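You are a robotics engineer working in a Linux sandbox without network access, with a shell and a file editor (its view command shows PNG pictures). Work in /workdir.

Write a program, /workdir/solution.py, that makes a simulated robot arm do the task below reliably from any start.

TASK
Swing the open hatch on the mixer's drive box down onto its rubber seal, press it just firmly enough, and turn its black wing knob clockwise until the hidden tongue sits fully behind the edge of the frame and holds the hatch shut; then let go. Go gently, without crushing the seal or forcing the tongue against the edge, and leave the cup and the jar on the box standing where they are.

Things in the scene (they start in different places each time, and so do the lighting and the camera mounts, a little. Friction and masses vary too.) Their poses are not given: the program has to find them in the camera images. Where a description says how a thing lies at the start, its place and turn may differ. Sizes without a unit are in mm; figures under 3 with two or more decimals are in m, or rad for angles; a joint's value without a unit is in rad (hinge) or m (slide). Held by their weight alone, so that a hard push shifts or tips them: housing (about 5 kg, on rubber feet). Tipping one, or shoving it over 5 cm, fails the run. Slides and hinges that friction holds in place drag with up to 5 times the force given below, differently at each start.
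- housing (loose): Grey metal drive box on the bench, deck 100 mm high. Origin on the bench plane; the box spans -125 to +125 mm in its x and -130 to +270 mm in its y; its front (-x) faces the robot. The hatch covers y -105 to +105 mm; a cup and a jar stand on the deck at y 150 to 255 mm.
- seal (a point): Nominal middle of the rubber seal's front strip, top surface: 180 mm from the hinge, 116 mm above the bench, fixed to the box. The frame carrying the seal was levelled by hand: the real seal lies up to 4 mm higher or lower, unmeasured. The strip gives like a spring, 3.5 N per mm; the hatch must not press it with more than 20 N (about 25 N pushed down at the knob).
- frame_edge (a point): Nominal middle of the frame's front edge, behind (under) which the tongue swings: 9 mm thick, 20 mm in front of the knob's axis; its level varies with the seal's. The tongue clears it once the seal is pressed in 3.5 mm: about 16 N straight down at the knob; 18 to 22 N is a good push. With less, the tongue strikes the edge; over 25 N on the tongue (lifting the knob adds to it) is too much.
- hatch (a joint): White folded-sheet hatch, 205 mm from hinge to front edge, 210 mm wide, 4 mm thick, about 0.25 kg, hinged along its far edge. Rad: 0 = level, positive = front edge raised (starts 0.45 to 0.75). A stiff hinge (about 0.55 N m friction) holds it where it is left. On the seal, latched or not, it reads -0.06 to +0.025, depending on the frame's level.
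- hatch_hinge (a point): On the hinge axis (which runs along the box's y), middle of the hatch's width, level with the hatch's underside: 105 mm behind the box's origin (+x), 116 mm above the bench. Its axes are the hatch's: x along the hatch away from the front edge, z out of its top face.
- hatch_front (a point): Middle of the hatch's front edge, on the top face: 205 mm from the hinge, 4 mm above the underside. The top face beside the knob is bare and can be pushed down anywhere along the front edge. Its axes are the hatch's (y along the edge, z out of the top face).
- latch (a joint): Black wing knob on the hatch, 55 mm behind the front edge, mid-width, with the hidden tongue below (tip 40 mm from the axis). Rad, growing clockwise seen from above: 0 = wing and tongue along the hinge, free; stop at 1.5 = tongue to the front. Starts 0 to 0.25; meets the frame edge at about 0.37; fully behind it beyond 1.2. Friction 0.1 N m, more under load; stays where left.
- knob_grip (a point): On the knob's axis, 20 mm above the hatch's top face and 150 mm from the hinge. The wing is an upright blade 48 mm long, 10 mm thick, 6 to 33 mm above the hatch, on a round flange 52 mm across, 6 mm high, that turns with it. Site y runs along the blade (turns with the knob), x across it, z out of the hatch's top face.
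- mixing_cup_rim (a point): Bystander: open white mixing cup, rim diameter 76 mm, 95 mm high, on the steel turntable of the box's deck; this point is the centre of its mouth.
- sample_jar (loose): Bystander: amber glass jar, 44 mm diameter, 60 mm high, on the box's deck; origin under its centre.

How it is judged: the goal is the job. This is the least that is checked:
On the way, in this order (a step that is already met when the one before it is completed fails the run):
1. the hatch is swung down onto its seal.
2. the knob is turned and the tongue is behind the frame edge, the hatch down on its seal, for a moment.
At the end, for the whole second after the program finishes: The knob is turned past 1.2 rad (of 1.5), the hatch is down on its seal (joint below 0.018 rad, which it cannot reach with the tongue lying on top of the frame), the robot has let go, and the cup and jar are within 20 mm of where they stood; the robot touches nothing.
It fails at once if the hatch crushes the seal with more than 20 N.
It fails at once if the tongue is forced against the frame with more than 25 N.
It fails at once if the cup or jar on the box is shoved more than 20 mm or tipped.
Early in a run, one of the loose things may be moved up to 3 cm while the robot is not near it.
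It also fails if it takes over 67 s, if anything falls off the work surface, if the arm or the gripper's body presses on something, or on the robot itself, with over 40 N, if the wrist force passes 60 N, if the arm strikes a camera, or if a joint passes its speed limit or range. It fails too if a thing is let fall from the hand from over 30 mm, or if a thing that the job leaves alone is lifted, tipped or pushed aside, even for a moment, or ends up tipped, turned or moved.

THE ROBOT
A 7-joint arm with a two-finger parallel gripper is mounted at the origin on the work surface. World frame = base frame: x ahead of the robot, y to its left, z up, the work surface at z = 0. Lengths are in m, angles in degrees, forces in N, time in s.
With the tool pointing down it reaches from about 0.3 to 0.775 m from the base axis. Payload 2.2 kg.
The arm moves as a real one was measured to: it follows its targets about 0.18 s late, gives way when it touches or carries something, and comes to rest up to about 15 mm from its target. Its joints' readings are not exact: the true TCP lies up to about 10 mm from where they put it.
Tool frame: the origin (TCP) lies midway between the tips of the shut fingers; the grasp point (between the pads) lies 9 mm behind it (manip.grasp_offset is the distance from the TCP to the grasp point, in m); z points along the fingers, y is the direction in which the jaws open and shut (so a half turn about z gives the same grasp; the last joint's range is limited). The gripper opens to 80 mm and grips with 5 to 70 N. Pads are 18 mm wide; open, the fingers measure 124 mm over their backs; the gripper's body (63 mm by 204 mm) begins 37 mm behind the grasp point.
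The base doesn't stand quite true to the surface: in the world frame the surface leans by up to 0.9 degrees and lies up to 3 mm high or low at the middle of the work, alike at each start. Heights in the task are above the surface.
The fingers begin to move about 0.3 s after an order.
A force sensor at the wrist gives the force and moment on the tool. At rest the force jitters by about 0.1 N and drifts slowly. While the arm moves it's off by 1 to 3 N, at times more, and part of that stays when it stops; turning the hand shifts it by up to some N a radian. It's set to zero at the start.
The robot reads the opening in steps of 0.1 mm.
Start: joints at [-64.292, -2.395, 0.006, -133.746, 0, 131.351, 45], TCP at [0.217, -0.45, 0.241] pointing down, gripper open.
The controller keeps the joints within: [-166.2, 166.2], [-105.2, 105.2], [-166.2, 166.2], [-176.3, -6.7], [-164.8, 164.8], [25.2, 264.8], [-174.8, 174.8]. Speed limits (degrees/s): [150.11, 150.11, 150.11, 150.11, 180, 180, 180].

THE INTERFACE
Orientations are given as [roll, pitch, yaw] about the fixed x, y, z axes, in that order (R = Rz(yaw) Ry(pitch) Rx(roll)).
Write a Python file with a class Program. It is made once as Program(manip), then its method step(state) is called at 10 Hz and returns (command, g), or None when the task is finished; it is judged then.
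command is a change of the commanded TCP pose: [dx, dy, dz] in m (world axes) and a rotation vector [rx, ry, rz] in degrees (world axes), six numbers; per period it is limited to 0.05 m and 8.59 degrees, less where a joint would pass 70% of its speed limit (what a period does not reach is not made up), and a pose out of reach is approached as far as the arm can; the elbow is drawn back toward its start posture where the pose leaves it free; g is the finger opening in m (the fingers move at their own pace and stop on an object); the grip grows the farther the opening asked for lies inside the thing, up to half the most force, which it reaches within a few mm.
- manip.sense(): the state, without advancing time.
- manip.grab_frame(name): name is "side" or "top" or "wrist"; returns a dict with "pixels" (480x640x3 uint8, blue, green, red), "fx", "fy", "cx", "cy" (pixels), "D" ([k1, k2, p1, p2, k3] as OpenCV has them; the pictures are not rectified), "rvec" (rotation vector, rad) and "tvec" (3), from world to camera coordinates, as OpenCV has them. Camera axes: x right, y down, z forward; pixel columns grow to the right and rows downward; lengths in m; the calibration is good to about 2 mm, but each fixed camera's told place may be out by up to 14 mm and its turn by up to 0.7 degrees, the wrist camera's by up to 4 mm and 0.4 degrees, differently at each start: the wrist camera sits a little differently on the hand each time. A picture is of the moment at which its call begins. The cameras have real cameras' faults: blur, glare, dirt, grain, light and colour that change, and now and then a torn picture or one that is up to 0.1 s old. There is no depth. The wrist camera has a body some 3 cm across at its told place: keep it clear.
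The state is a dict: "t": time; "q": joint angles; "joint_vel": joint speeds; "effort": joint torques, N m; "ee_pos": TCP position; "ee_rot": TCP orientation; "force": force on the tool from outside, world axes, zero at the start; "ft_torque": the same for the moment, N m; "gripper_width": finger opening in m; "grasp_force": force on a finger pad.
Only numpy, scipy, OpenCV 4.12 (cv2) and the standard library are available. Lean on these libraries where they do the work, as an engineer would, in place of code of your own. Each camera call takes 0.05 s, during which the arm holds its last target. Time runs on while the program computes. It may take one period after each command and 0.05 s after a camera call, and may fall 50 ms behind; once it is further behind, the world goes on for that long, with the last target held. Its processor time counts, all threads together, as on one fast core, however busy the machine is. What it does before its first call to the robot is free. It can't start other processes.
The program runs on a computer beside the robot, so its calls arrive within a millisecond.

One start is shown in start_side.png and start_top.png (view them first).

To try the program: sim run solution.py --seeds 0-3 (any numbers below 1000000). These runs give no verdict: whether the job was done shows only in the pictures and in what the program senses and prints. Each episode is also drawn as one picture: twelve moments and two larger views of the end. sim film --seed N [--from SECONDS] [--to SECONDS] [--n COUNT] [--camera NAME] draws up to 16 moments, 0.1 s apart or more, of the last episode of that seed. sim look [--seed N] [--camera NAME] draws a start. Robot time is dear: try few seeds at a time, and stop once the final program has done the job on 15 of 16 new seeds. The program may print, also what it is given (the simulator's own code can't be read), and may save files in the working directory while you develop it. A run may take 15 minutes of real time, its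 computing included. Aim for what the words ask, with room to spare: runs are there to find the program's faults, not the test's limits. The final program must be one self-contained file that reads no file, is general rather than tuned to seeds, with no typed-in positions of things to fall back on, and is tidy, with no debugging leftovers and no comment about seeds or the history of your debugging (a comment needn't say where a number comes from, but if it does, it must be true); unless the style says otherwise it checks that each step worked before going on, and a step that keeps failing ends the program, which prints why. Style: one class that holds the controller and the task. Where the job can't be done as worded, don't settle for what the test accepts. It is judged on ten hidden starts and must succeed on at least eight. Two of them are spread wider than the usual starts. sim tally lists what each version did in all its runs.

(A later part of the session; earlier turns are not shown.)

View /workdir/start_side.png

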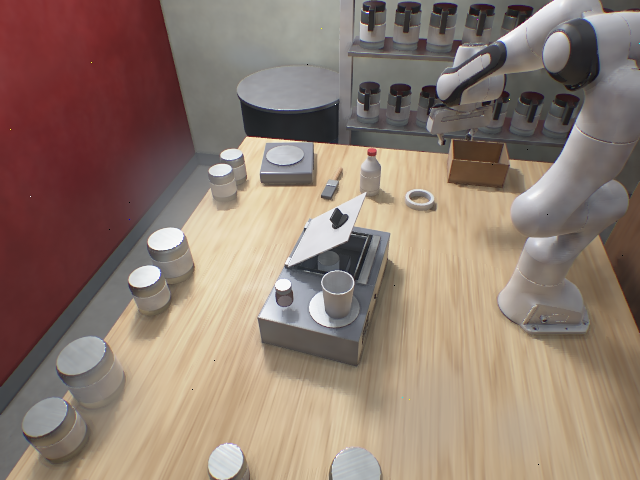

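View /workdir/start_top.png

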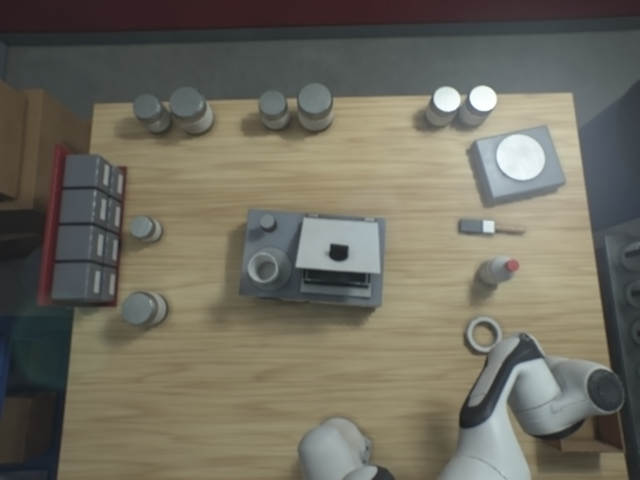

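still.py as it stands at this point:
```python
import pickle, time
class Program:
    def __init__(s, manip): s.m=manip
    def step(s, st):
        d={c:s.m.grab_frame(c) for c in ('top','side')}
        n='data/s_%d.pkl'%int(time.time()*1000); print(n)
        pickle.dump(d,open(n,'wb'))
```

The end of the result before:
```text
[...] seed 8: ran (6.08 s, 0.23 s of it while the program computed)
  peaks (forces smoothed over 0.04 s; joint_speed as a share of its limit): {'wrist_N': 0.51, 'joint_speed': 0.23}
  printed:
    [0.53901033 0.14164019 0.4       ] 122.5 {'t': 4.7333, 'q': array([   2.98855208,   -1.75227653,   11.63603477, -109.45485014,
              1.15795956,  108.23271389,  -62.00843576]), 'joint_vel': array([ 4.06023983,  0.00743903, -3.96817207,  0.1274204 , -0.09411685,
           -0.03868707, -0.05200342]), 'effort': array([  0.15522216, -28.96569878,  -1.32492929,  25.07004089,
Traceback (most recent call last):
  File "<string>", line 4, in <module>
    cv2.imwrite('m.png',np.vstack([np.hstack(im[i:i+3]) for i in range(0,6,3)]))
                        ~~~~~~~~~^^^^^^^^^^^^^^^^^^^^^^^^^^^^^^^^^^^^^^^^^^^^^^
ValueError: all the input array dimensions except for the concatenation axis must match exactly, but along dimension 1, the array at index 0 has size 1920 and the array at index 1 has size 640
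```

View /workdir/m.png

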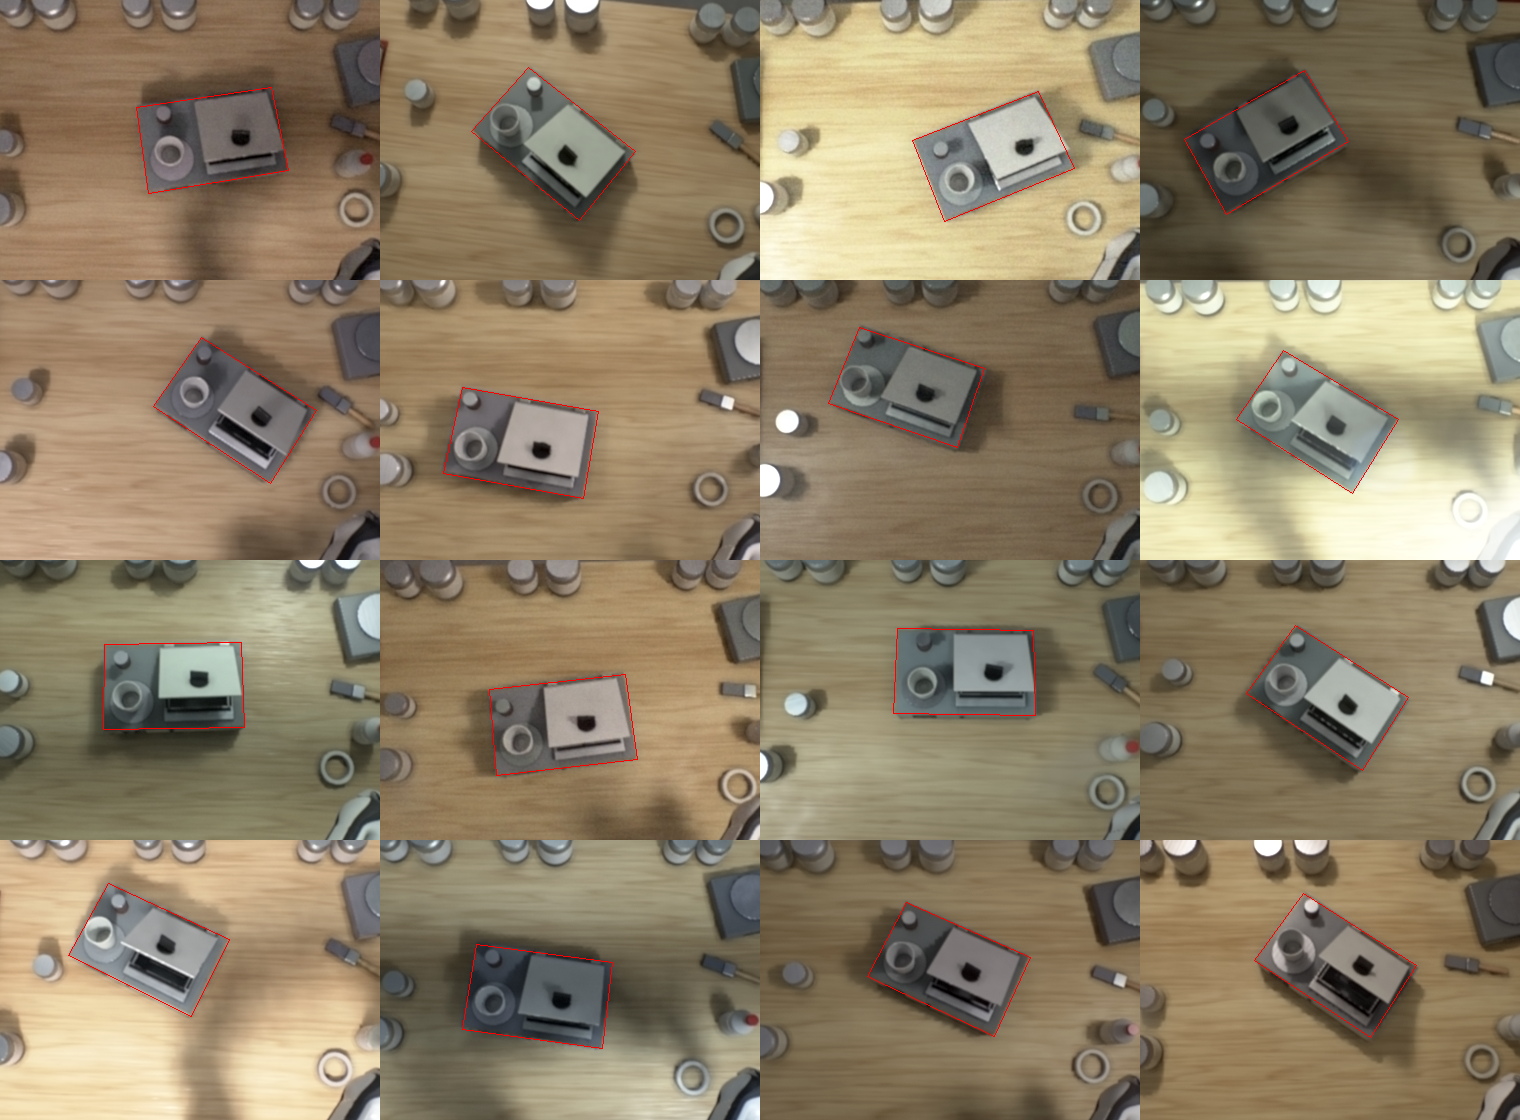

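```bash
cd /workdir; ls data/w_*; python3 -c "
import cv2,numpy as np,pickle,glob
im=[pickle.load(open(f,'rb'))['wrist']['pixels'] for f in sorted(glob.glob('data/w_*'))]
im+=[im[0]*0]*(6-len(im))
cv2.imwrite('m.png',np.vstack([np.hstack(im[i:i+3]) for i in range(0,6,3)]))"
```

View /workdir/m.png

```text
data/w_1799222306091.pkl
data/w_1799222306263.pkl
data/w_1799222306508.pkl
data/w_1799222306528.pkl
data/w_1799222311910.pkl
data/w_1799222311967.pkl
```

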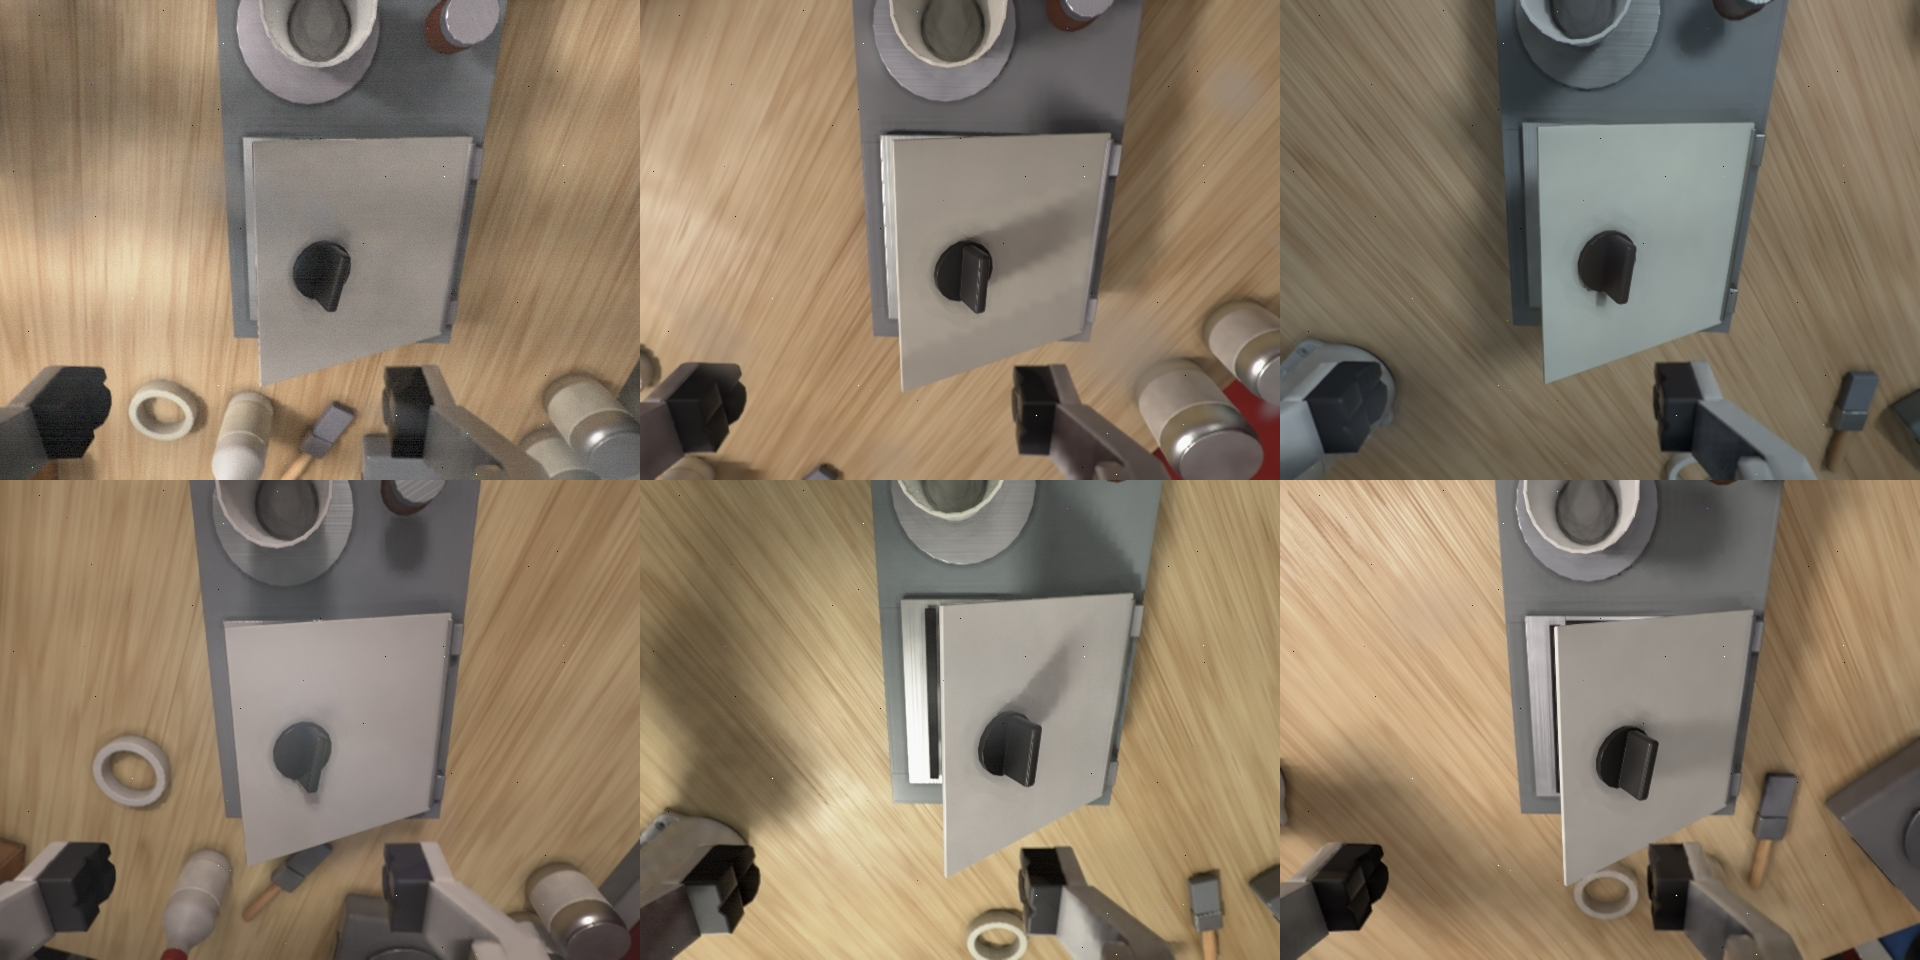

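```bash
cd /workdir; python3 -c "
import cv2,numpy as np,pickle,glob
im=[pickle.load(open(f,'rb'))['wrist']['pixels'][90:410,200:520] for f in sorted(glob.glob('data/w_*'))]
cv2.imwrite('m.png',cv2.resize(np.hstack([im[1],im[4]]),None,fx=3,fy=3,interpolation=cv2.INTER_CUBIC))"
```

View /workdir/m.png

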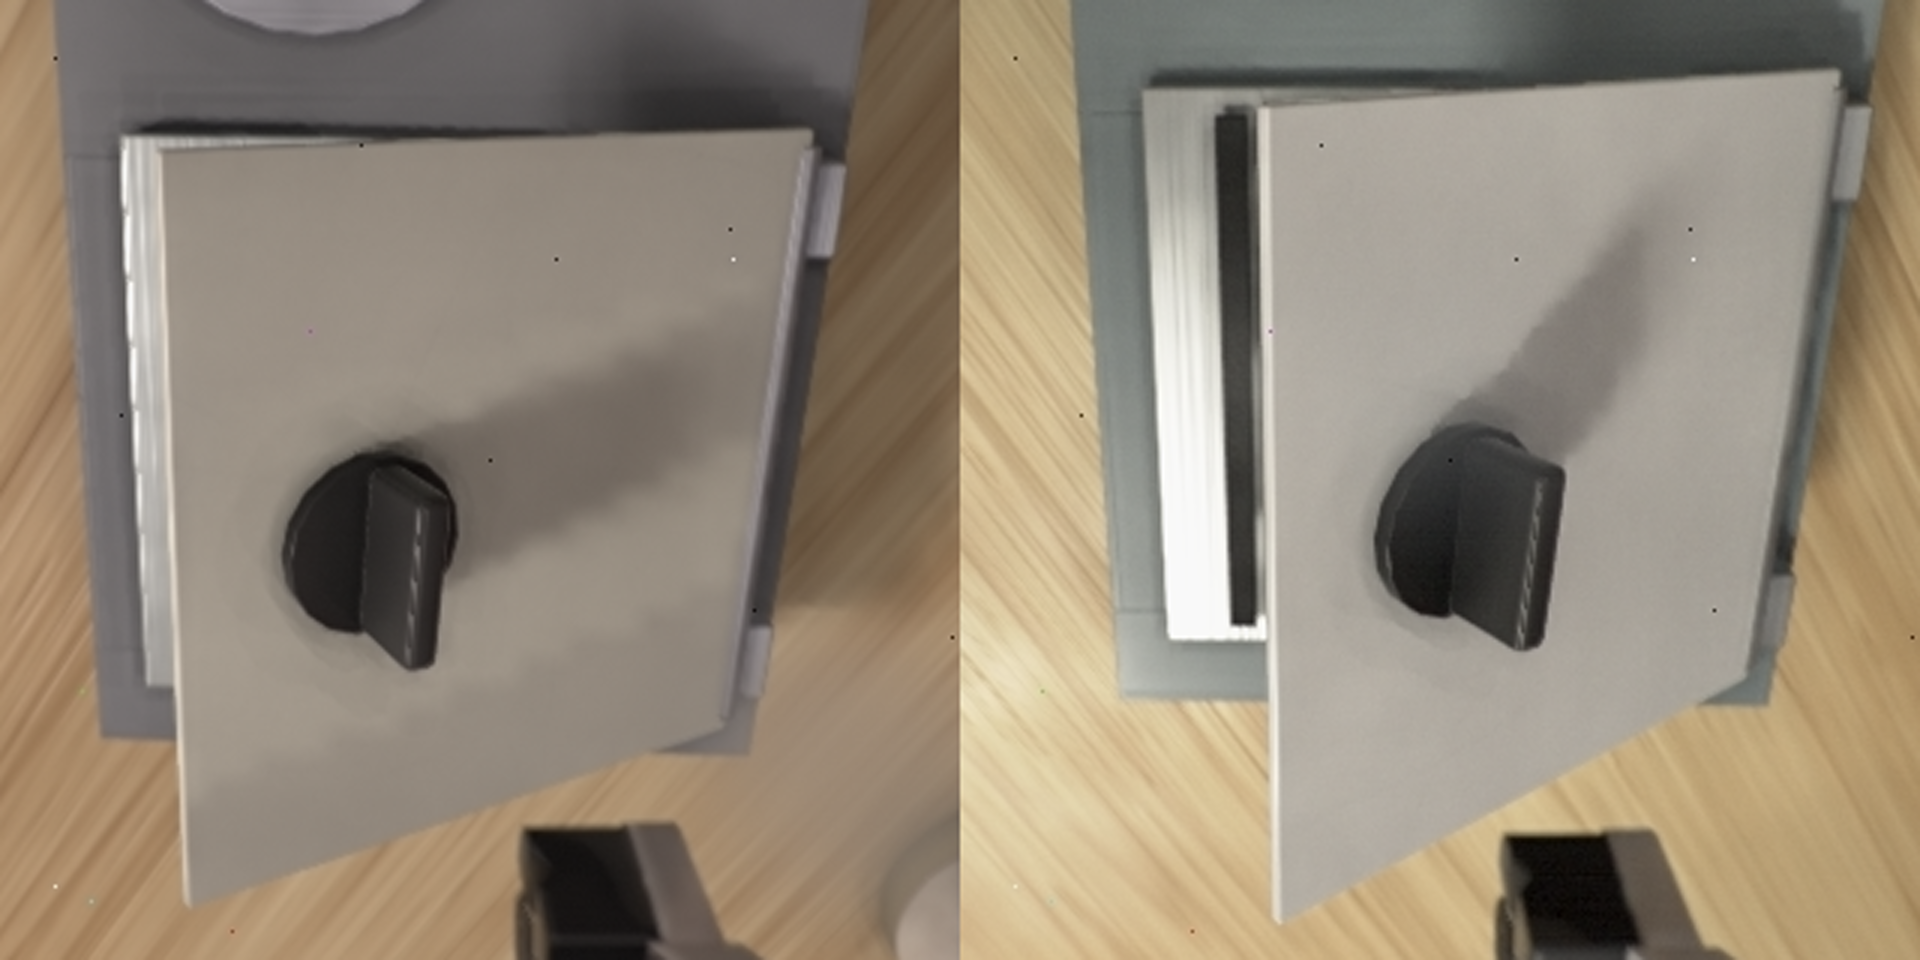

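```bash
cd /workdir; cat > head.py <<'E'
"""Close the hatch of the mixer's drive box and latch it with its wing knob.

The top camera finds the box; the wrist camera fits a model of box, hatch and knob.
The shut fingers swing the hatch nearly down. The hand then takes the wing, presses the
hatch into its seal under force control, and turns the knob to its stop.

Units are m, rad, N and s, except where the robot's interface asks for degrees.
"""
import cv2
import numpy as np
from scipy.ndimage import map_coordinates
from scipy.optimize import least_squares
from scipy.spatial.transform import Rotation

# The box, in its own frame.
DECK_X, DECK_Y, DECK_Z = 0.125, (-0.130, 0.270), 0.100
HINGE = np.array([0.105, 0.0, 0.116])
# The hatch, in the hinge's frame.
HATCH_LENGTH, HATCH_HALF_WIDTH, HATCH_THICKNESS = 0.205, 0.105, 0.004
KNOB_ARM, SEAL_ARM = 0.150, 0.180
# The knob, in a frame on its axis at the hatch's top face.
FLANGE_RADIUS, FLANGE_HEIGHT = 0.026, 0.006
WING_HALF_THICKNESS, WING_HALF_LENGTH, WING_HEIGHT = 0.005, 0.024, 0.033

# A scene is a vector: the box's place and turn, the two joints, and the box's lean.
X, Y, Z, YAW, HATCH, LATCH, ROLL, PITCH = range(8)
BOX_PART, HATCH_PART, KNOB_PART = range(3)
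E
cat > vision.py <<'E'
    # ------------------------------------------------------------------ geometry

    @staticmethod
    def frames(scene):
        """World rotation matrix and origin of the box, the hatch and the knob."""
        box = Rotation.from_euler("zxy", scene[[YAW, ROLL, PITCH]]).as_matrix()
        hatch = box @ cv2.Rodrigues(np.array([0.0, scene[HATCH], 0.0]))[0]
        knob = hatch @ cv2.Rodrigues(np.array([0.0, 0.0, -scene[LATCH]]))[0]
        hinge = scene[:3] + box @ HINGE
        return (box, scene[:3]), (hatch, hinge), (knob, hinge + hatch @ [-KNOB_ARM, 0, HATCH_THICKNESS])

    def to_world(self, scene, parts, points):
        """Points given in the frames of their parts, in the world."""
        rotations, origins = map(np.array, zip(*self.frames(scene)))
        return (rotations[parts] @ np.asarray(points)[..., None])[..., 0] + origins[parts]

    @staticmethod
    def project(frame, points):
        """Pixels of world points (without cv2.projectPoints' costly Jacobian)."""
        seen = points @ cv2.Rodrigues(np.asarray(frame["rvec"], float))[0].T + frame["tvec"]
        x, y = np.moveaxis(np.clip(seen[..., :2] / seen[..., 2:], -1.3, 1.3), -1, 0)
        k1, k2, p1, p2, k3 = frame["D"]
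        r2 = x * x + y * y
        radial = 1 + r2 * (k1 + r2 * (k2 + r2 * k3))
        u = x * radial + 2 * p1 * x * y + p2 * (r2 + 2 * x * x)
        v = y * radial + 2 * p2 * x * y + p1 * (r2 + 2 * y * y)
        return np.stack([frame["fx"] * u + frame["cx"], frame["fy"] * v + frame["cy"]], -1)

    @staticmethod
    def camera_position(frame):
        return -cv2.Rodrigues(np.asarray(frame["rvec"], float))[0].T @ frame["tvec"]

    # -------------------------------------------------------------------- vision

    def plan_view(self, frame, grid):
        """The picture resampled on a grid of world points."""
        pixels = self.project(frame, grid).astype(np.float32)
        picture = cv2.GaussianBlur(frame["pixels"], (0, 0), 1.0).astype(np.float32)
        return cv2.remap(picture, pixels, None, cv2.INTER_LINEAR, borderMode=cv2.BORDER_REPLICATE)

    def detect_box(self, frame):
        """Rough scene and match score from the top camera: a grey rectangle on yellowish wood."""
        cell, half = 0.006, 48
        grid = np.stack(np.meshgrid(np.arange(0.05, 1.1, cell), np.arange(-0.7, 0.75, cell),
                                    [DECK_Z], indexing="ij"), -1)[:, :, 0]
        blue, _, red = cv2.split(self.plan_view(frame, grid))
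        blueness = (blue - red) / (blue + red + 10)
        a, b = np.mgrid[-half:half + 1, -half:half + 1] * cell
        best, scene = -1.0, np.zeros(8)
        for yaw in np.radians(np.arange(-75, 76, 2.5)):
            c, s = np.cos(yaw), np.sin(yaw)
            outside = np.maximum(abs(a * c + b * s) - DECK_X, abs(b * c - a * s) - np.ptp(DECK_Y) / 2)
            match = cv2.matchTemplate(blueness, np.float32(outside < 0), cv2.TM_CCOEFF_NORMED,
                                      mask=np.float32(outside < 0.04))
            _, score, _, (j, i) = cv2.minMaxLoc(np.nan_to_num(match, posinf=0, neginf=0))
            if score > best:
                best, scene[YAW] = score, yaw
                scene[:2] = grid[i + half, j + half, :2] + np.mean(DECK_Y) * np.array([s, -c])
        scene[[HATCH, LATCH]] = 0.6, 0.125
        return scene, best

    def outline(self, frame, scene):
        """Samples of the model's visible edges: part, point and direction in the part's frame."""
        def segment(start, end, count):
            start, end = np.array(start, float), np.array(end, float)
            points = np.linspace(start, end, 2 * count + 1)[1::2]
            return np.stack([points, np.tile((end - start) / np.linalg.norm(end - start), (count, 1))], 1)

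        def hull(part, points):
            return cv2.convexHull(np.float32(self.project(frame, self.to_world(scene, part, points))))

        def depth_in(polygon, part, samples):
            pixels = self.project(frame, self.to_world(scene, part, samples[:, 0]))
            return np.array([cv2.pointPolygonTest(polygon, tuple(p), True) for p in pixels])

        length, side, top = HATCH_LENGTH, HATCH_HALF_WIDTH, HATCH_THICKNESS
        rotation, hinge = self.frames(scene)[HATCH_PART]
        eye = rotation.T @ (self.camera_position(frame) - hinge)
        front = 0.0 if eye[0] < -length else top
        hatch = np.vstack([segment([-length, -side, front], [-length, side, front], 30),
                           segment([-length, -side, top], [-0.01, -side, top], 30),
                           segment([-length, side, top], [-0.01, side, top], 30)])
        hatch_hull = hull(HATCH_PART, [[x, y, top] for x in (-length, 0.02) for y in (-side, side)])

        deck = np.vstack([segment([x, DECK_Y[0], DECK_Z], [x, DECK_Y[1], DECK_Z], 40) for x in (-DECK_X, DECK_X)]
                         + [segment([-DECK_X, DECK_Y[0], DECK_Z], [DECK_X, DECK_Y[0], DECK_Z], 25)])
        deck = deck[depth_in(hatch_hull, BOX_PART, deck) < -4]

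        angles = np.linspace(0, 2 * np.pi, 48, endpoint=False)
        c, s = np.cos(angles), np.sin(angles)
        flange = np.vstack([np.stack([np.c_[FLANGE_RADIUS * c, FLANGE_RADIUS * s, 0 * c + z], np.c_[-s, c, 0 * c]], 1)
                            for z in (0, FLANGE_HEIGHT)])
        corners = np.array([[x, y, z] for x in (-WING_HALF_THICKNESS, WING_HALF_THICKNESS)
                            for y in (-WING_HALF_LENGTH, WING_HALF_LENGTH) for z in (FLANGE_HEIGHT, WING_HEIGHT)])
        wing = np.vstack([segment(a, b, int(np.linalg.norm(a - b) / 0.002))[1:-1]
                          for i, a in enumerate(corners) for b in corners[:i] if np.count_nonzero(a - b) == 1])
        flange_hull, wing_hull = hull(KNOB_PART, flange[:, 0]), hull(KNOB_PART, corners)
        knob = np.vstack([edges[(depth_in(own, KNOB_PART, edges) < 0.15) & (depth_in(other, KNOB_PART, edges) < -1)]
                          for edges, own, other in ((flange, flange_hull, wing_hull), (wing, wing_hull, flange_hull))])

        parts = np.repeat([BOX_PART, HATCH_PART, KNOB_PART], [len(deck), len(hatch), len(knob)])
        points, directions = np.vstack([deck, hatch, knob]).transpose(1, 0, 2)
        pixels = self.project(frame, self.to_world(scene, parts, points))
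        shown = np.all((pixels > 8) & (pixels < np.array(frame["pixels"].shape[1::-1]) - 8), axis=1)
        return parts[shown], points[shown], directions[shown]

    def edge_pixels(self, frame, scene, parts, points, directions):
        """Pixels of outline samples and the outline's unit normals there."""
        pixels = self.project(frame, self.to_world(scene, parts, points))
        along = self.project(frame, self.to_world(scene, parts, points + 1e-4 * directions)) - pixels
        return pixels, along[:, ::-1] * [1, -1] / np.linalg.norm(along, axis=1, keepdims=True)

    @staticmethod
    def gradients(frame, blur):
        """Gradients of brightness and of blueness, indexed by row, column, channel and axis."""
        picture = cv2.GaussianBlur(cv2.medianBlur(frame["pixels"], 3).astype(np.float32), (0, 0), blur)
        blue, green, red = cv2.split(np.log(picture + 30))
        channels = cv2.merge([(blue + green + red) / 3, 1.5 * (blue - red)])
        return np.stack([cv2.Sobel(channels, -1, 1, 0), cv2.Sobel(channels, -1, 0, 1)], -1) * blur / 8

    @staticmethod
    def edge_strength(gradients, pixels, normals):
        """Contrast across the given normals, for pixels shaped (outline samples, candidates, 2)."""
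        values = cv2.remap(gradients.reshape(*gradients.shape[:2], 4), np.float32(pixels), None, cv2.INTER_LINEAR)
        across = np.einsum("nkca,na->nkc", values.reshape(*pixels.shape[:2], 2, 2), normals)
        return np.linalg.norm(across, axis=-1)

    def search_scene(self, frame, scene, hatch_angles):
        """Best scene on a grid of yaws and hatch angles, each shifted so that the knob stays on its dark blob."""
        def knob_middle(candidate):
            return self.to_world(candidate, KNOB_PART, [0, 0, FLANGE_HEIGHT + 0.004])

        cell, half = 0.002, 22
        steps = np.arange(-half - 35, half + 36) * cell
        grid = knob_middle(scene) + np.stack(np.meshgrid(steps, steps, [0.0], indexing="ij"), -1)[:, :, 0]
        radius = np.hypot(*np.mgrid[-half:half + 1, -half:half + 1]) * cell
        match = cv2.matchTemplate(self.plan_view(frame, grid).mean(axis=2), np.float32(radius > FLANGE_RADIUS),
                                  cv2.TM_CCOEFF_NORMED)
        j, i = cv2.minMaxLoc(match)[3]
        eye = self.camera_position(frame)
        ray = grid[i + half, j + half] - eye

        gradients = self.gradients(frame, 2.0)
        parts, points, directions = self.outline(frame, scene)
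        shifts = np.stack(np.meshgrid(*[np.arange(-0.006, 0.0061, 0.002)] * 2, [0.0]), -1).reshape(-1, 3)
        best, found = -1.0, scene
        for hatch in hatch_angles:
            for yaw in scene[YAW] + np.radians(np.arange(-9, 9.1, 1.5)):
                candidate = scene.copy()
                candidate[[YAW, HATCH]] = yaw, hatch
                knob = knob_middle(candidate)
                candidate[:3] += eye + ray * (knob[2] - eye[2]) / ray[2] - knob
                normals = self.edge_pixels(frame, candidate, parts, points, directions)[1]
                pixels = self.project(frame, self.to_world(candidate, parts, points)[:, None] + shifts)
                scores = np.minimum(self.edge_strength(gradients, pixels, normals), 0.1).mean(axis=0)
                if scores.max() > best:
                    candidate[:3] += shifts[scores.argmax()]
                    best, found = scores.max(), candidate
        return found

    def fit_scene(self, frame, scene):
        """Refine a scene on the picture's edges. Also returns the share of each part's outline that was matched."""
        gradients = self.gradients(frame, 1.0)
        spread = np.array([0.02, 0.02, 0.004, 0.1, 0.1, 0.1, 0.005, 0.005])
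        prior = scene
        for reach in (9, 6, 4, 3, 3):
            parts, points, directions = self.outline(frame, scene)
            pixels, normals = self.edge_pixels(frame, scene, parts, points, directions)
            offsets = np.arange(-reach, reach + 0.01, 0.25)
            strength = self.edge_strength(gradients, pixels[:, None] + offsets[:, None] * normals[:, None], normals)
            peak = strength.argmax(axis=1)
            clear = (strength.max(axis=1) > 0.015) & (peak > 0) & (peak < len(offsets) - 1)
            edges = pixels + offsets[peak, None] * normals

            def misfit(candidate):
                return np.sum((self.project(frame, self.to_world(candidate, parts, points)) - edges) * normals, axis=1)

            scene = least_squares(lambda s: np.r_[misfit(s)[clear], (s - prior) / spread], scene,
                                  loss="soft_l1", f_scale=0.5, x_scale=spread, max_nfev=12).x
        matched = clear & (abs(misfit(scene)) < 1.5)
        return scene, np.bincount(parts, matched, 3) / np.maximum(np.bincount(parts, minlength=3), 1)
E
cat > vt.py <<'E'
import pickle,glob,time
exec(open('head.py').read()+'\nclass Program:\n'+open('vision.py').read())
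np.set_printoptions(precision=4,suppress=True,linewidth=160); cv2.setNumThreads(1)
P=Program()
def draw(F,s,k=2):
    im=cv2.resize(F['pixels'],None,fx=k,fy=k)
    pa,pt,d=P.outline(F,s)
    for u in P.project(F,P.to_world(s,pa,pt)): cv2.circle(im,tuple(np.int32(((u+.5)*k-.5)*16)),16,(0,0,255),-1,cv2.LINE_AA,4)
    return im
if __name__=='__main__':
  o=[]
  for f in sorted(glob.glob('data/w_*')):
    d=pickle.load(open(f,'rb'));t=time.time();s0,sc=P.detect_box(d['top']);t1=time.time()
    s=P.search_scene(d['wrist'],s0,np.arange(.36,.85,.03));t2=time.time()
    s2,q=P.fit_scene(d['wrist'],s);t3=time.time()
    print(s0[:4],sc,'\n',s,'\n',s2,q,t1-t,t2-t1,t3-t2)
    for k in range(3):
        s=s0.copy(); s[:2]+=np.random.uniform(-.03,.03,2); s[3]+=np.random.uniform(-.08,.08)
        print('    ',P.fit_scene(d['wrist'],P.search_scene(d['wrist'],s,np.arange(.36,.85,.03)))[0]-s2)
    o.append(draw(d['wrist'],s2)[100:850,360:1020])
  cv2.imwrite('m.png',np.vstack([np.hstack(o[i:i+3]) for i in range(0,6,3)]))
E
python3 vt.py
```

View /workdir/m.png

```text
[ 0.5902 -0.1209  0.      0.1745] 0.9277396202087402 
 [ 0.5963 -0.129   0.      0.1222  0.48    0.125   0.      0.    ] 
 [ 0.6029 -0.1286  0.0088  0.1269  0.4486  0.15   -0.006  -0.0209] [1.     0.8111 0.65  ] 0.32178664207458496 0.3221549987792969 0.10694384574890137
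     [ 0.     -0.0001 -0.      0.0003 -0.0003 -0.0099 -0.0001 -0.0005]
     [-0.0002  0.     -0.0001 -0.0002  0.0001  0.0113 -0.0001  0.0019]
     [-0.0002  0.0001 -0.0001 -0.0005  0.0013  0.015   0.0002  0.0026]
[0.6036 0.123  0.     0.5672] 0.9180379509925842 
 [0.61   0.1202 0.     0.5149 0.51   0.125  0.     0.    ] 
 [ 0.6142  0.1232  0.0086  0.523   0.5017  0.016   0.0013 -0.0208] [1.     0.7889 0.5231] 0.3301568031311035 0.31923794746398926 0.08851337432861328
     [ 0.     -0.     -0.      0.     -0.0001  0.001  -0.0001 -0.0001]
     [ 0.      0.      0.     -0.     -0.0003 -0.0014  0.      0.0001]
     [ 0.      0.     -0.      0.      0.      0.0005  0.0001  0.    ]
[ 0.5138  0.0287  0.     -0.6109] 0.9327592849731445 
 [ 0.5261  0.0197  0.     -0.6109  0.51    0.125   0.      0.    ] 
 [ 0.5291  0.0234  0.0062 -0.6152  0.5266  0.0404  0.0052 -0.0189] [1.     0.9778 0.5333] 0.3115050792694092 0.311657190322876 0.0812385082244873
     [-0.      0.0001  0.     -0.0001 -0.0002  0.0056  0.0004  0.0002]
     [-0.      0.      0.0001 -0.0001 -0.0006  0.0099  0.0003  0.0007]
     [ 0.      0.     -0.     -0.0002  0.0007 -0.002   0.     -0.0003]
[ 0.5659 -0.1718  0.      0.3491] 0.9301487803459167 
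 [ 0.5601 -0.1818  0.      0.3229  0.48    0.125   0.      0.    ] 
 [ 0.5652 -0.1807  0.0058  0.3393  0.4509  0.1533 -0.0021 -0.0229] [1.     0.9889 0.6719] 0.34036970138549805 0.34302544593811035 0.11211156845092773
     [ 0.     -0.      0.      0.     -0.0004 -0.0009 -0.0001  0.0001]
     [ 0.0001 -0.     -0.      0.0001 -0.0003 -0.0101 -0.0002 -0.0003]
     [-0.      0.0001  0.0001 -0.     -0.0007 -0.0013  0.0002  0.0004]
[ 0.5164  0.009   0.     -0.5672] 0.9147592782974243 
 [ 0.5424  0.0021  0.     -0.5672  0.63    0.125   0.      0.    ] 
 [ 0.5488  0.0049  0.0046 -0.5845  0.6447 -0.0742  0.0048 -0.0284] [1.     0.8667 0.6571] 0.3118438720703125 0.32436275482177734 0.09022021293640137
     [-0.      0.     -0.0001  0.0001 -0.0001 -0.0001  0.0001 -0.    ]
     [ 0.     -0.     -0.     -0.      0.0004 -0.0034 -0.0002 -0.0004]
     [-0.     -0.     -0.0001 -0.0001  0.0004  0.002  -0.0002 -0.0001]
[ 0.5404 -0.177   0.     -0.5672] 0.9381410479545593 
 [ 0.5502 -0.1913  0.     -0.5934  0.6     0.125   0.      0.    ] 
 [ 0.553  -0.1908  0.0024 -0.5891  0.6212  0.0726 -0.0029 -0.0202] [1.     0.8444 0.5493] 0.31150364875793457 0.32079362869262695 0.08890175819396973
     [ 0.      0.      0.      0.0001  0.0003 -0.0059  0.0003 -0.0004]
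     [ 0.      0.      0.      0.      0.0001 -0.0015  0.     -0.0001]
     [ 0.      0.     -0.      0.0002 -0.0002 -0.0025  0.0003 -0.0001]
```

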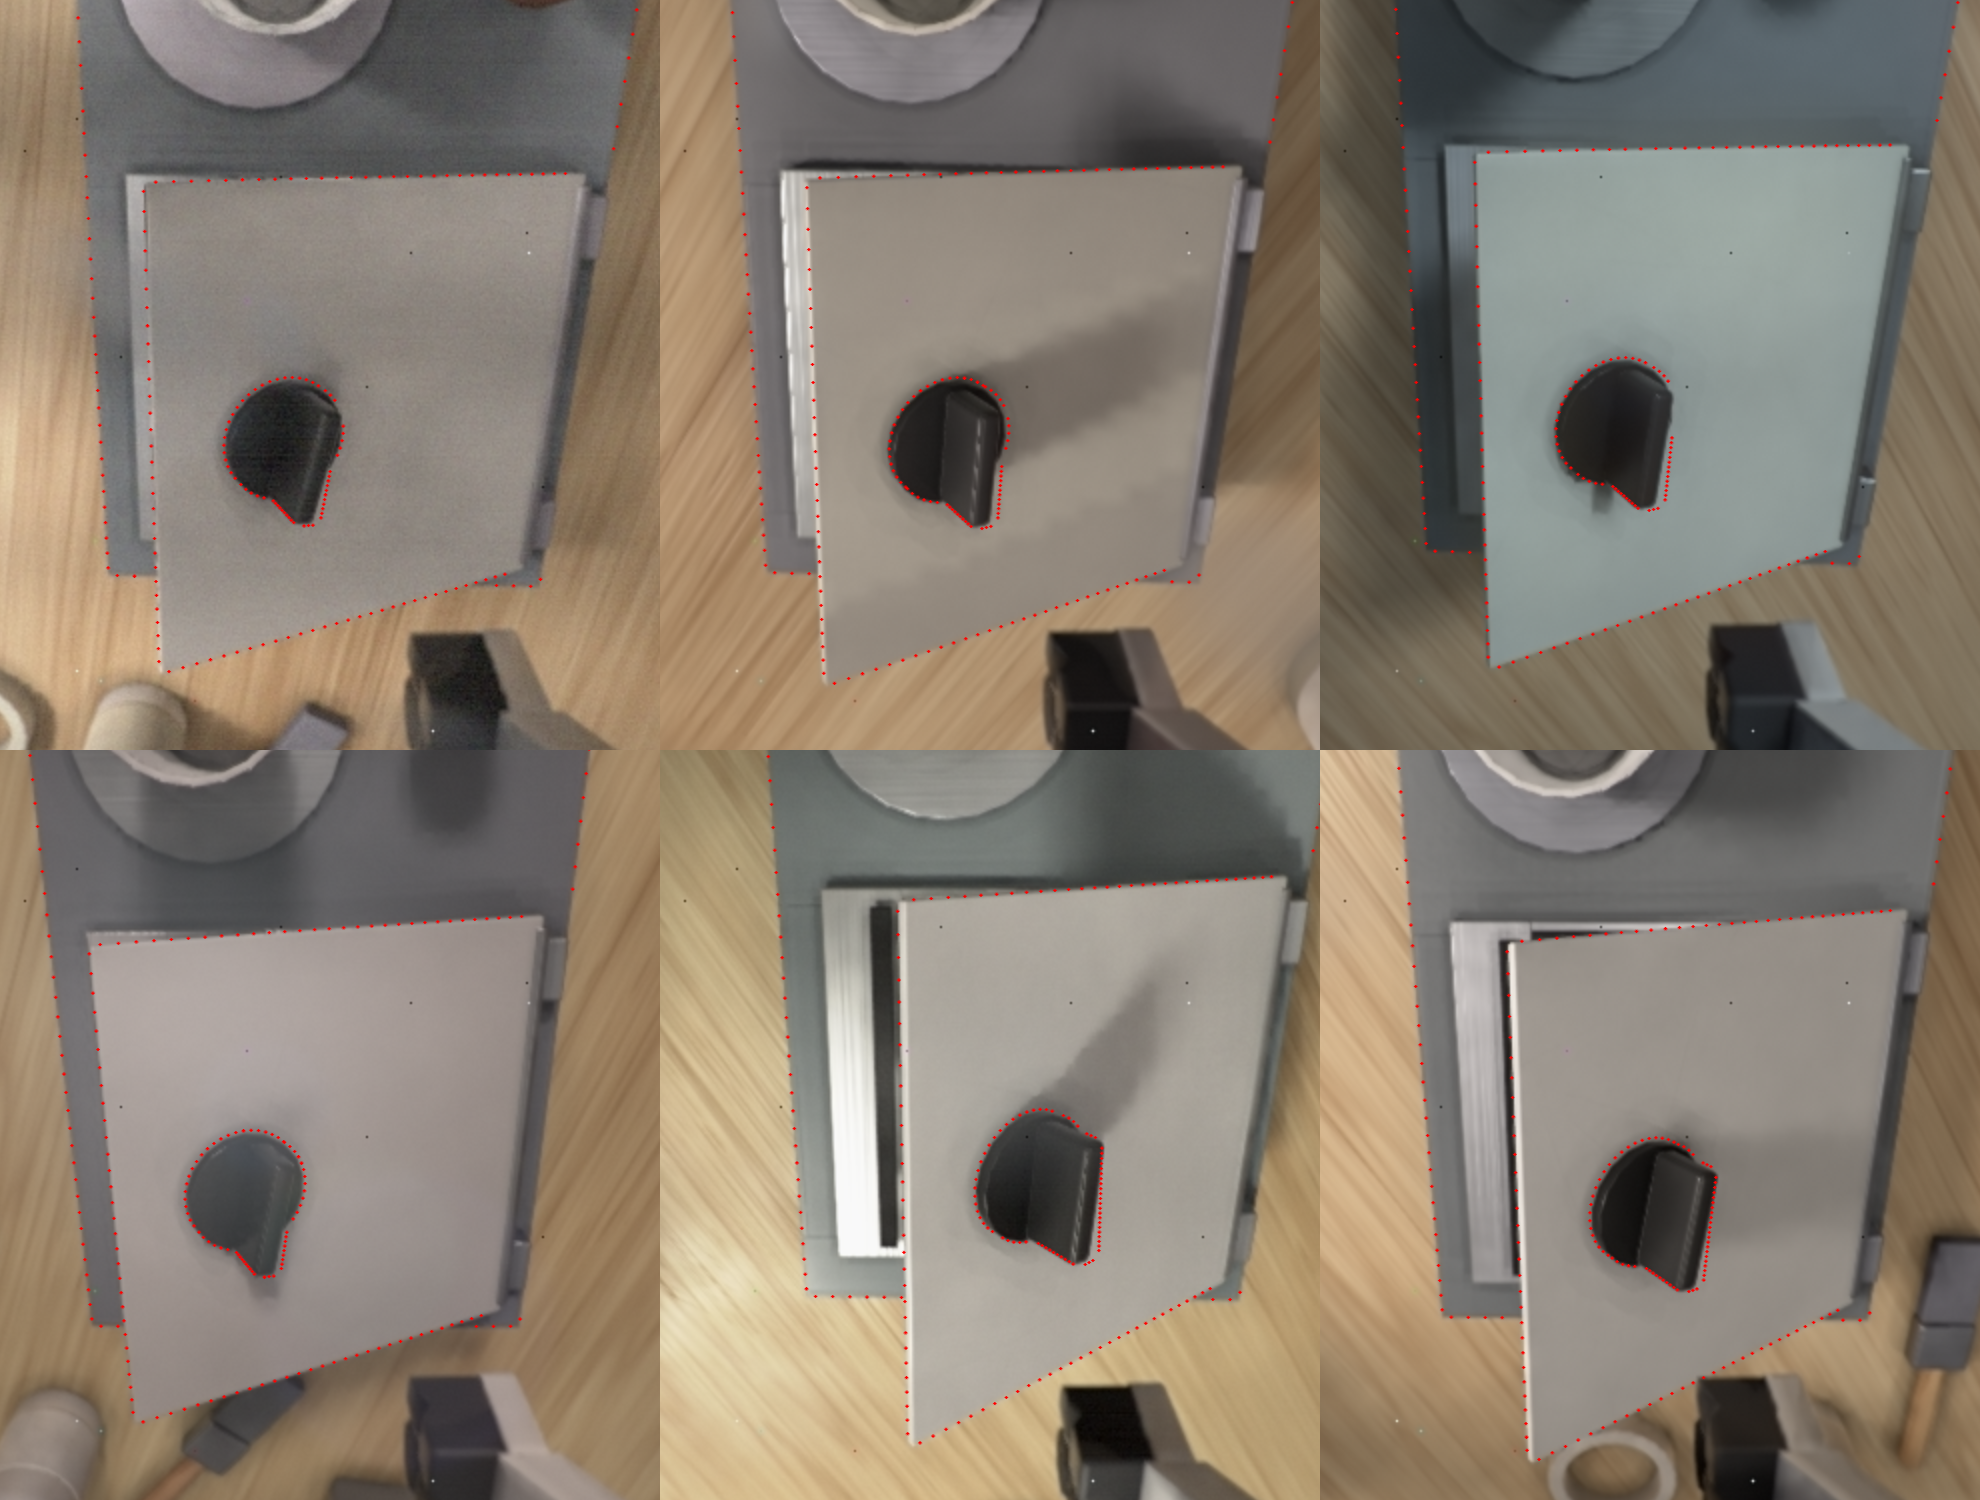

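```bash
cd /workdir; cat > exp1.py <<'E'
    def __init__(self, manip):
        self.manip=manip; self.task=self.run(); self.log=[]; self.pics=[]; self.tag=''; self.opening=.08
        self.sent=None; self.trim=np.zeros(6); self.info={}
    def step(self, st):
        self.st=st; self.position=np.array(st['ee_pos']); self.rotation=Rotation.from_euler('xyz',st['ee_rot'],degrees=True)
        self.force=np.array(st['force'])
        if self.sent is None: self.sent=self.goal=(self.position,self.rotation)
        self.log.append(dict(st,tag=self.tag,cp=self.sent[0],cr=self.sent[1].as_quat(),gp=self.goal[0]))
        g=next(self.task,None)
        if g is None:
            import pickle,time
            n='data/e_%d.pkl'%int(time.time()*1000);print(n)
            pickle.dump(dict(log=self.log,pics=self.pics,info=self.info),open(n,'wb')); return None
        self.goal=g
        p=g[0]+self.trim[:3]; R=Rotation.from_rotvec(self.trim[3:])*g[1]
        c=np.r_[p-self.sent[0],(R*self.sent[1].inv()).as_rotvec(degrees=True)]
        self.sent=(p,R)
        return c,self.opening
    def err(self,g): return np.r_[g[0]-self.position,(g[1]*self.rotation.inv()).as_rotvec()]
    def move(self,p,R,T,turn=None):
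        p0,R0=self.goal
        if turn is None: turn=(R*R0.inv()).as_rotvec()
        for u in np.linspace(0,1,int(T*10)+1)[1:]:
            u=u*u*(3-2*u); yield p0+u*(p-p0),Rotation.from_rotvec(turn*u)*R0
    def hold(self,T):
        for i in range(int(T*10)): yield self.goal
    def settle(self,n=12):
        yield from self.hold(.3)
        for i in range(n):
            self.trim+=.25*self.err(self.goal); yield self.goal
    def look(self,s,hs=None):
        F=self.manip.grab_frame('wrist')
        if hs is not None: s=self.search_scene(F,s,hs)
        s,q=self.fit_scene(F,s); print(self.st['t'],np.round(s,4),np.round(q,2)); self.pics.append((F,s,self.st)); return s
    def run(self):
        DOWN=Rotation.from_euler('xyz',[180,0,90],degrees=True)
        s,_=self.detect_box(self.manip.grab_frame('top'))
        (B,o),_,_=self.frames(s); R=Rotation.from_matrix(B)*DOWN
        self.tag='survey'
        yield from self.move(o+B@[-.04,.04,.39],R,3.5,np.array([0,0,s[YAW]+np.pi/2-np.radians(self.st['ee_rot'][2])]))
        yield from self.hold(.7)
        s=self.look(s,np.arange(.36,.85,.03))
        (B,o),_,_=self.frames(s); R=Rotation.from_matrix(B)*DOWN
        def pp(a):
            t=s.copy();t[HATCH]=a; return self.to_world(t,HATCH_PART,[-.178,-.06,.004])
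        self.opening=0; self.tag='above'
        a=s[HATCH]+.17
        yield from self.move(pp(a),R,2); yield from self.settle(8)
        self.tag='swing'
        while True:
            l=B.T@(self.position-o)-HINGE; am=np.arctan2(l[2]-.004,-l[0])
            if am<.11 or a<-.1 or self.force[2]>30: break
            a-=.02 if am>.2 else .008
            yield pp(a),R
        self.tag='rest'; yield from self.hold(.8)
        self.tag='lift'
        yield from self.move(pp(a)+[0,0,.09],R,1.2)
        s[HATCH]=.1; self.opening=.08
        k=self.frames(s)[2][1]
        yield from self.move(k+[0,0,.09],R,1.2); yield from self.settle(8); yield from self.hold(.3)
        s=self.look(s,np.arange(0,.2,.03))
        K,k=self.frames(s)[2]; R=Rotation.from_matrix(K)*DOWN
        self.tag='near'; self.opening=.04
        yield from self.move(k+K@[0,0,.05],R,1.2); yield from self.settle(8); yield from self.hold(.3)
        self.look(s); self.info['s']=s
        self.tag='down'
        yield from self.move(k+K@[0,0,.012],R,1.2); yield from self.settle(8)
        self.look(s)
        f0=self.force.copy()
        self.tag='grip'; self.opening=0; yield from self.hold(1.5)
        self.tag='press'; t=s.copy()
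        while self.force[2]-f0[2]<20 and t[HATCH]>-.3:
            t[HATCH]-=.003; K,k=self.frames(t)[2]
            yield k+K@[0,0,.012],Rotation.from_matrix(K)*DOWN
        self.tag='held'; yield from self.hold(1)
        self.tag='turn'; m0=self.st['ft_torque'][2]
        while t[LATCH]<1.7 and abs(self.st['ft_torque'][2]-m0)<.8:
            t[LATCH]+=.03; K,k=self.frames(t)[2]
            yield k+K@[0,0,.012],Rotation.from_matrix(K)*DOWN
        self.tag='held2'; yield from self.hold(.6)
        self.tag='unload'
        yield from self.move(self.position,self.rotation,1)
        self.opening=.04; yield from self.hold(.8)
        self.tag='up'; yield from self.move(self.position+[0,0,.09],self.rotation,1.2); yield from self.hold(.5)
        t[HATCH]=0; t[LATCH]=1.4; self.look(t)
E
(cat head.py; echo; echo "class Program:"; cat exp1.py vision.py) > e1.py; sim run e1.py --seeds 6-8
cat > plot.py <<'E'
import pickle,sys,numpy as np
from scipy.spatial.transform import Rotation as Ro
try:
    import matplotlib; print('mpl ok')
except Exception as e: print(e)
E
python3 plot.py
```

```text
seed 6: ran (44.92 s, 0.72 s of it while the program computed)
  peaks (forces smoothed over 0.04 s; joint_speed as a share of its limit): {'wrist_N': 22.0, 'joint_speed': 0.25}
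  printed:
    4.5083 [ 0.6026 -0.1285  0.0085  0.1264  0.4489  0.3966 -0.0056 -0.0176] [1.   0.89 0.58]
    16.0333 [ 0.6021 -0.1275  0.0067  0.1316  0.1112  0.1801 -0.0136 -0.0263] [0.93 0.94 0.52]
    18.7667 [ 0.6022 -0.1267  0.0073  0.14    0.1042  0.2746 -0.0154 -0.0263] [1.   0.79 0.31]
    21.1167 [ 0.5994 -0.1302 -0.0026  0.1482  0.1441  0.2476 -0.0121 -0.0258] [0.   0.5  0.52]
    43.5667 [ 0.5998 -0.1248  0.0086  0.1297 -0.0048  1.59    0.0096 -0.0263] [0.75 0.9  0.48]
    data/e_1799222474782.pkl
seed 7: ran (46.53 s, 1.03 s of it while the program computed)
  peaks (forces smoothed over 0.04 s; joint_speed as a share of its limit): {'wrist_N': 23.45, 'joint_speed': 0.18}
  printed:
    4.575 [ 0.529   0.0235  0.0064 -0.6155  0.5245  0.0375  0.0073 -0.0181] [1.   1.   0.55]
    16.5417 [ 0.5277  0.0238  0.0053 -0.6134  0.0877  0.1003 -0.0027 -0.0222] [0.97 0.93 0.5 ]
    19.3333 [ 0.5276  0.0235  0.0055 -0.6123  0.0853  0.1428 -0.0083 -0.0261] [1.   0.82 0.3 ]
    21.6833 [ 0.5216  0.0217 -0.0067 -0.6096  0.1357  0.1215 -0.0027 -0.0217] [0.   0.45 0.71]
    45.1833 [ 0.5284  0.0301  0.0062 -0.6086 -0.0182  1.4455  0.0184 -0.026 ] [0.81 0.92 0.3 ]
    data/e_1799222476367.pkl
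seed 8: ran (44.88 s, 0.48 s of it while the program computed)
  peaks (forces smoothed over 0.04 s; joint_speed as a share of its limit): {'wrist_N': 21.74, 'joint_speed': 0.24}
  printed:
    4.4333 [ 6.142e-01  1.231e-01  8.400e-03  5.247e-01  4.964e-01  2.355e-01
      5.000e-04 -1.770e-02] [1.   0.89 0.46]
    16.0 [ 0.6134  0.1235  0.0071  0.5332  0.0987  0.0525 -0.0031 -0.0377] [1.   0.94 0.53]
    18.7333 [ 0.6122  0.1239  0.0081  0.5411  0.0911  0.0623 -0.0083 -0.0397] [0.   0.81 0.41]
    21.0833 [ 0.6137  0.1227  0.0049  0.5403  0.1174  0.1737 -0.0059 -0.0386] [0.   0.67 0.45]
    43.5333 [ 0.6106  0.1282  0.0081  0.5288 -0.0045  1.5773  0.0111 -0.0297] [0.75 0.87 0.47]
    data/e_1799222475611.pkl
seed 6 drawn, picture: /workdir/pics/film_27_6.png
seed 7 drawn, picture: /workdir/pics/film_27_7.png
seed 8 drawn, picture: /workdir/pics/film_27_8.png
3 run
No module named 'matplotlib'
```

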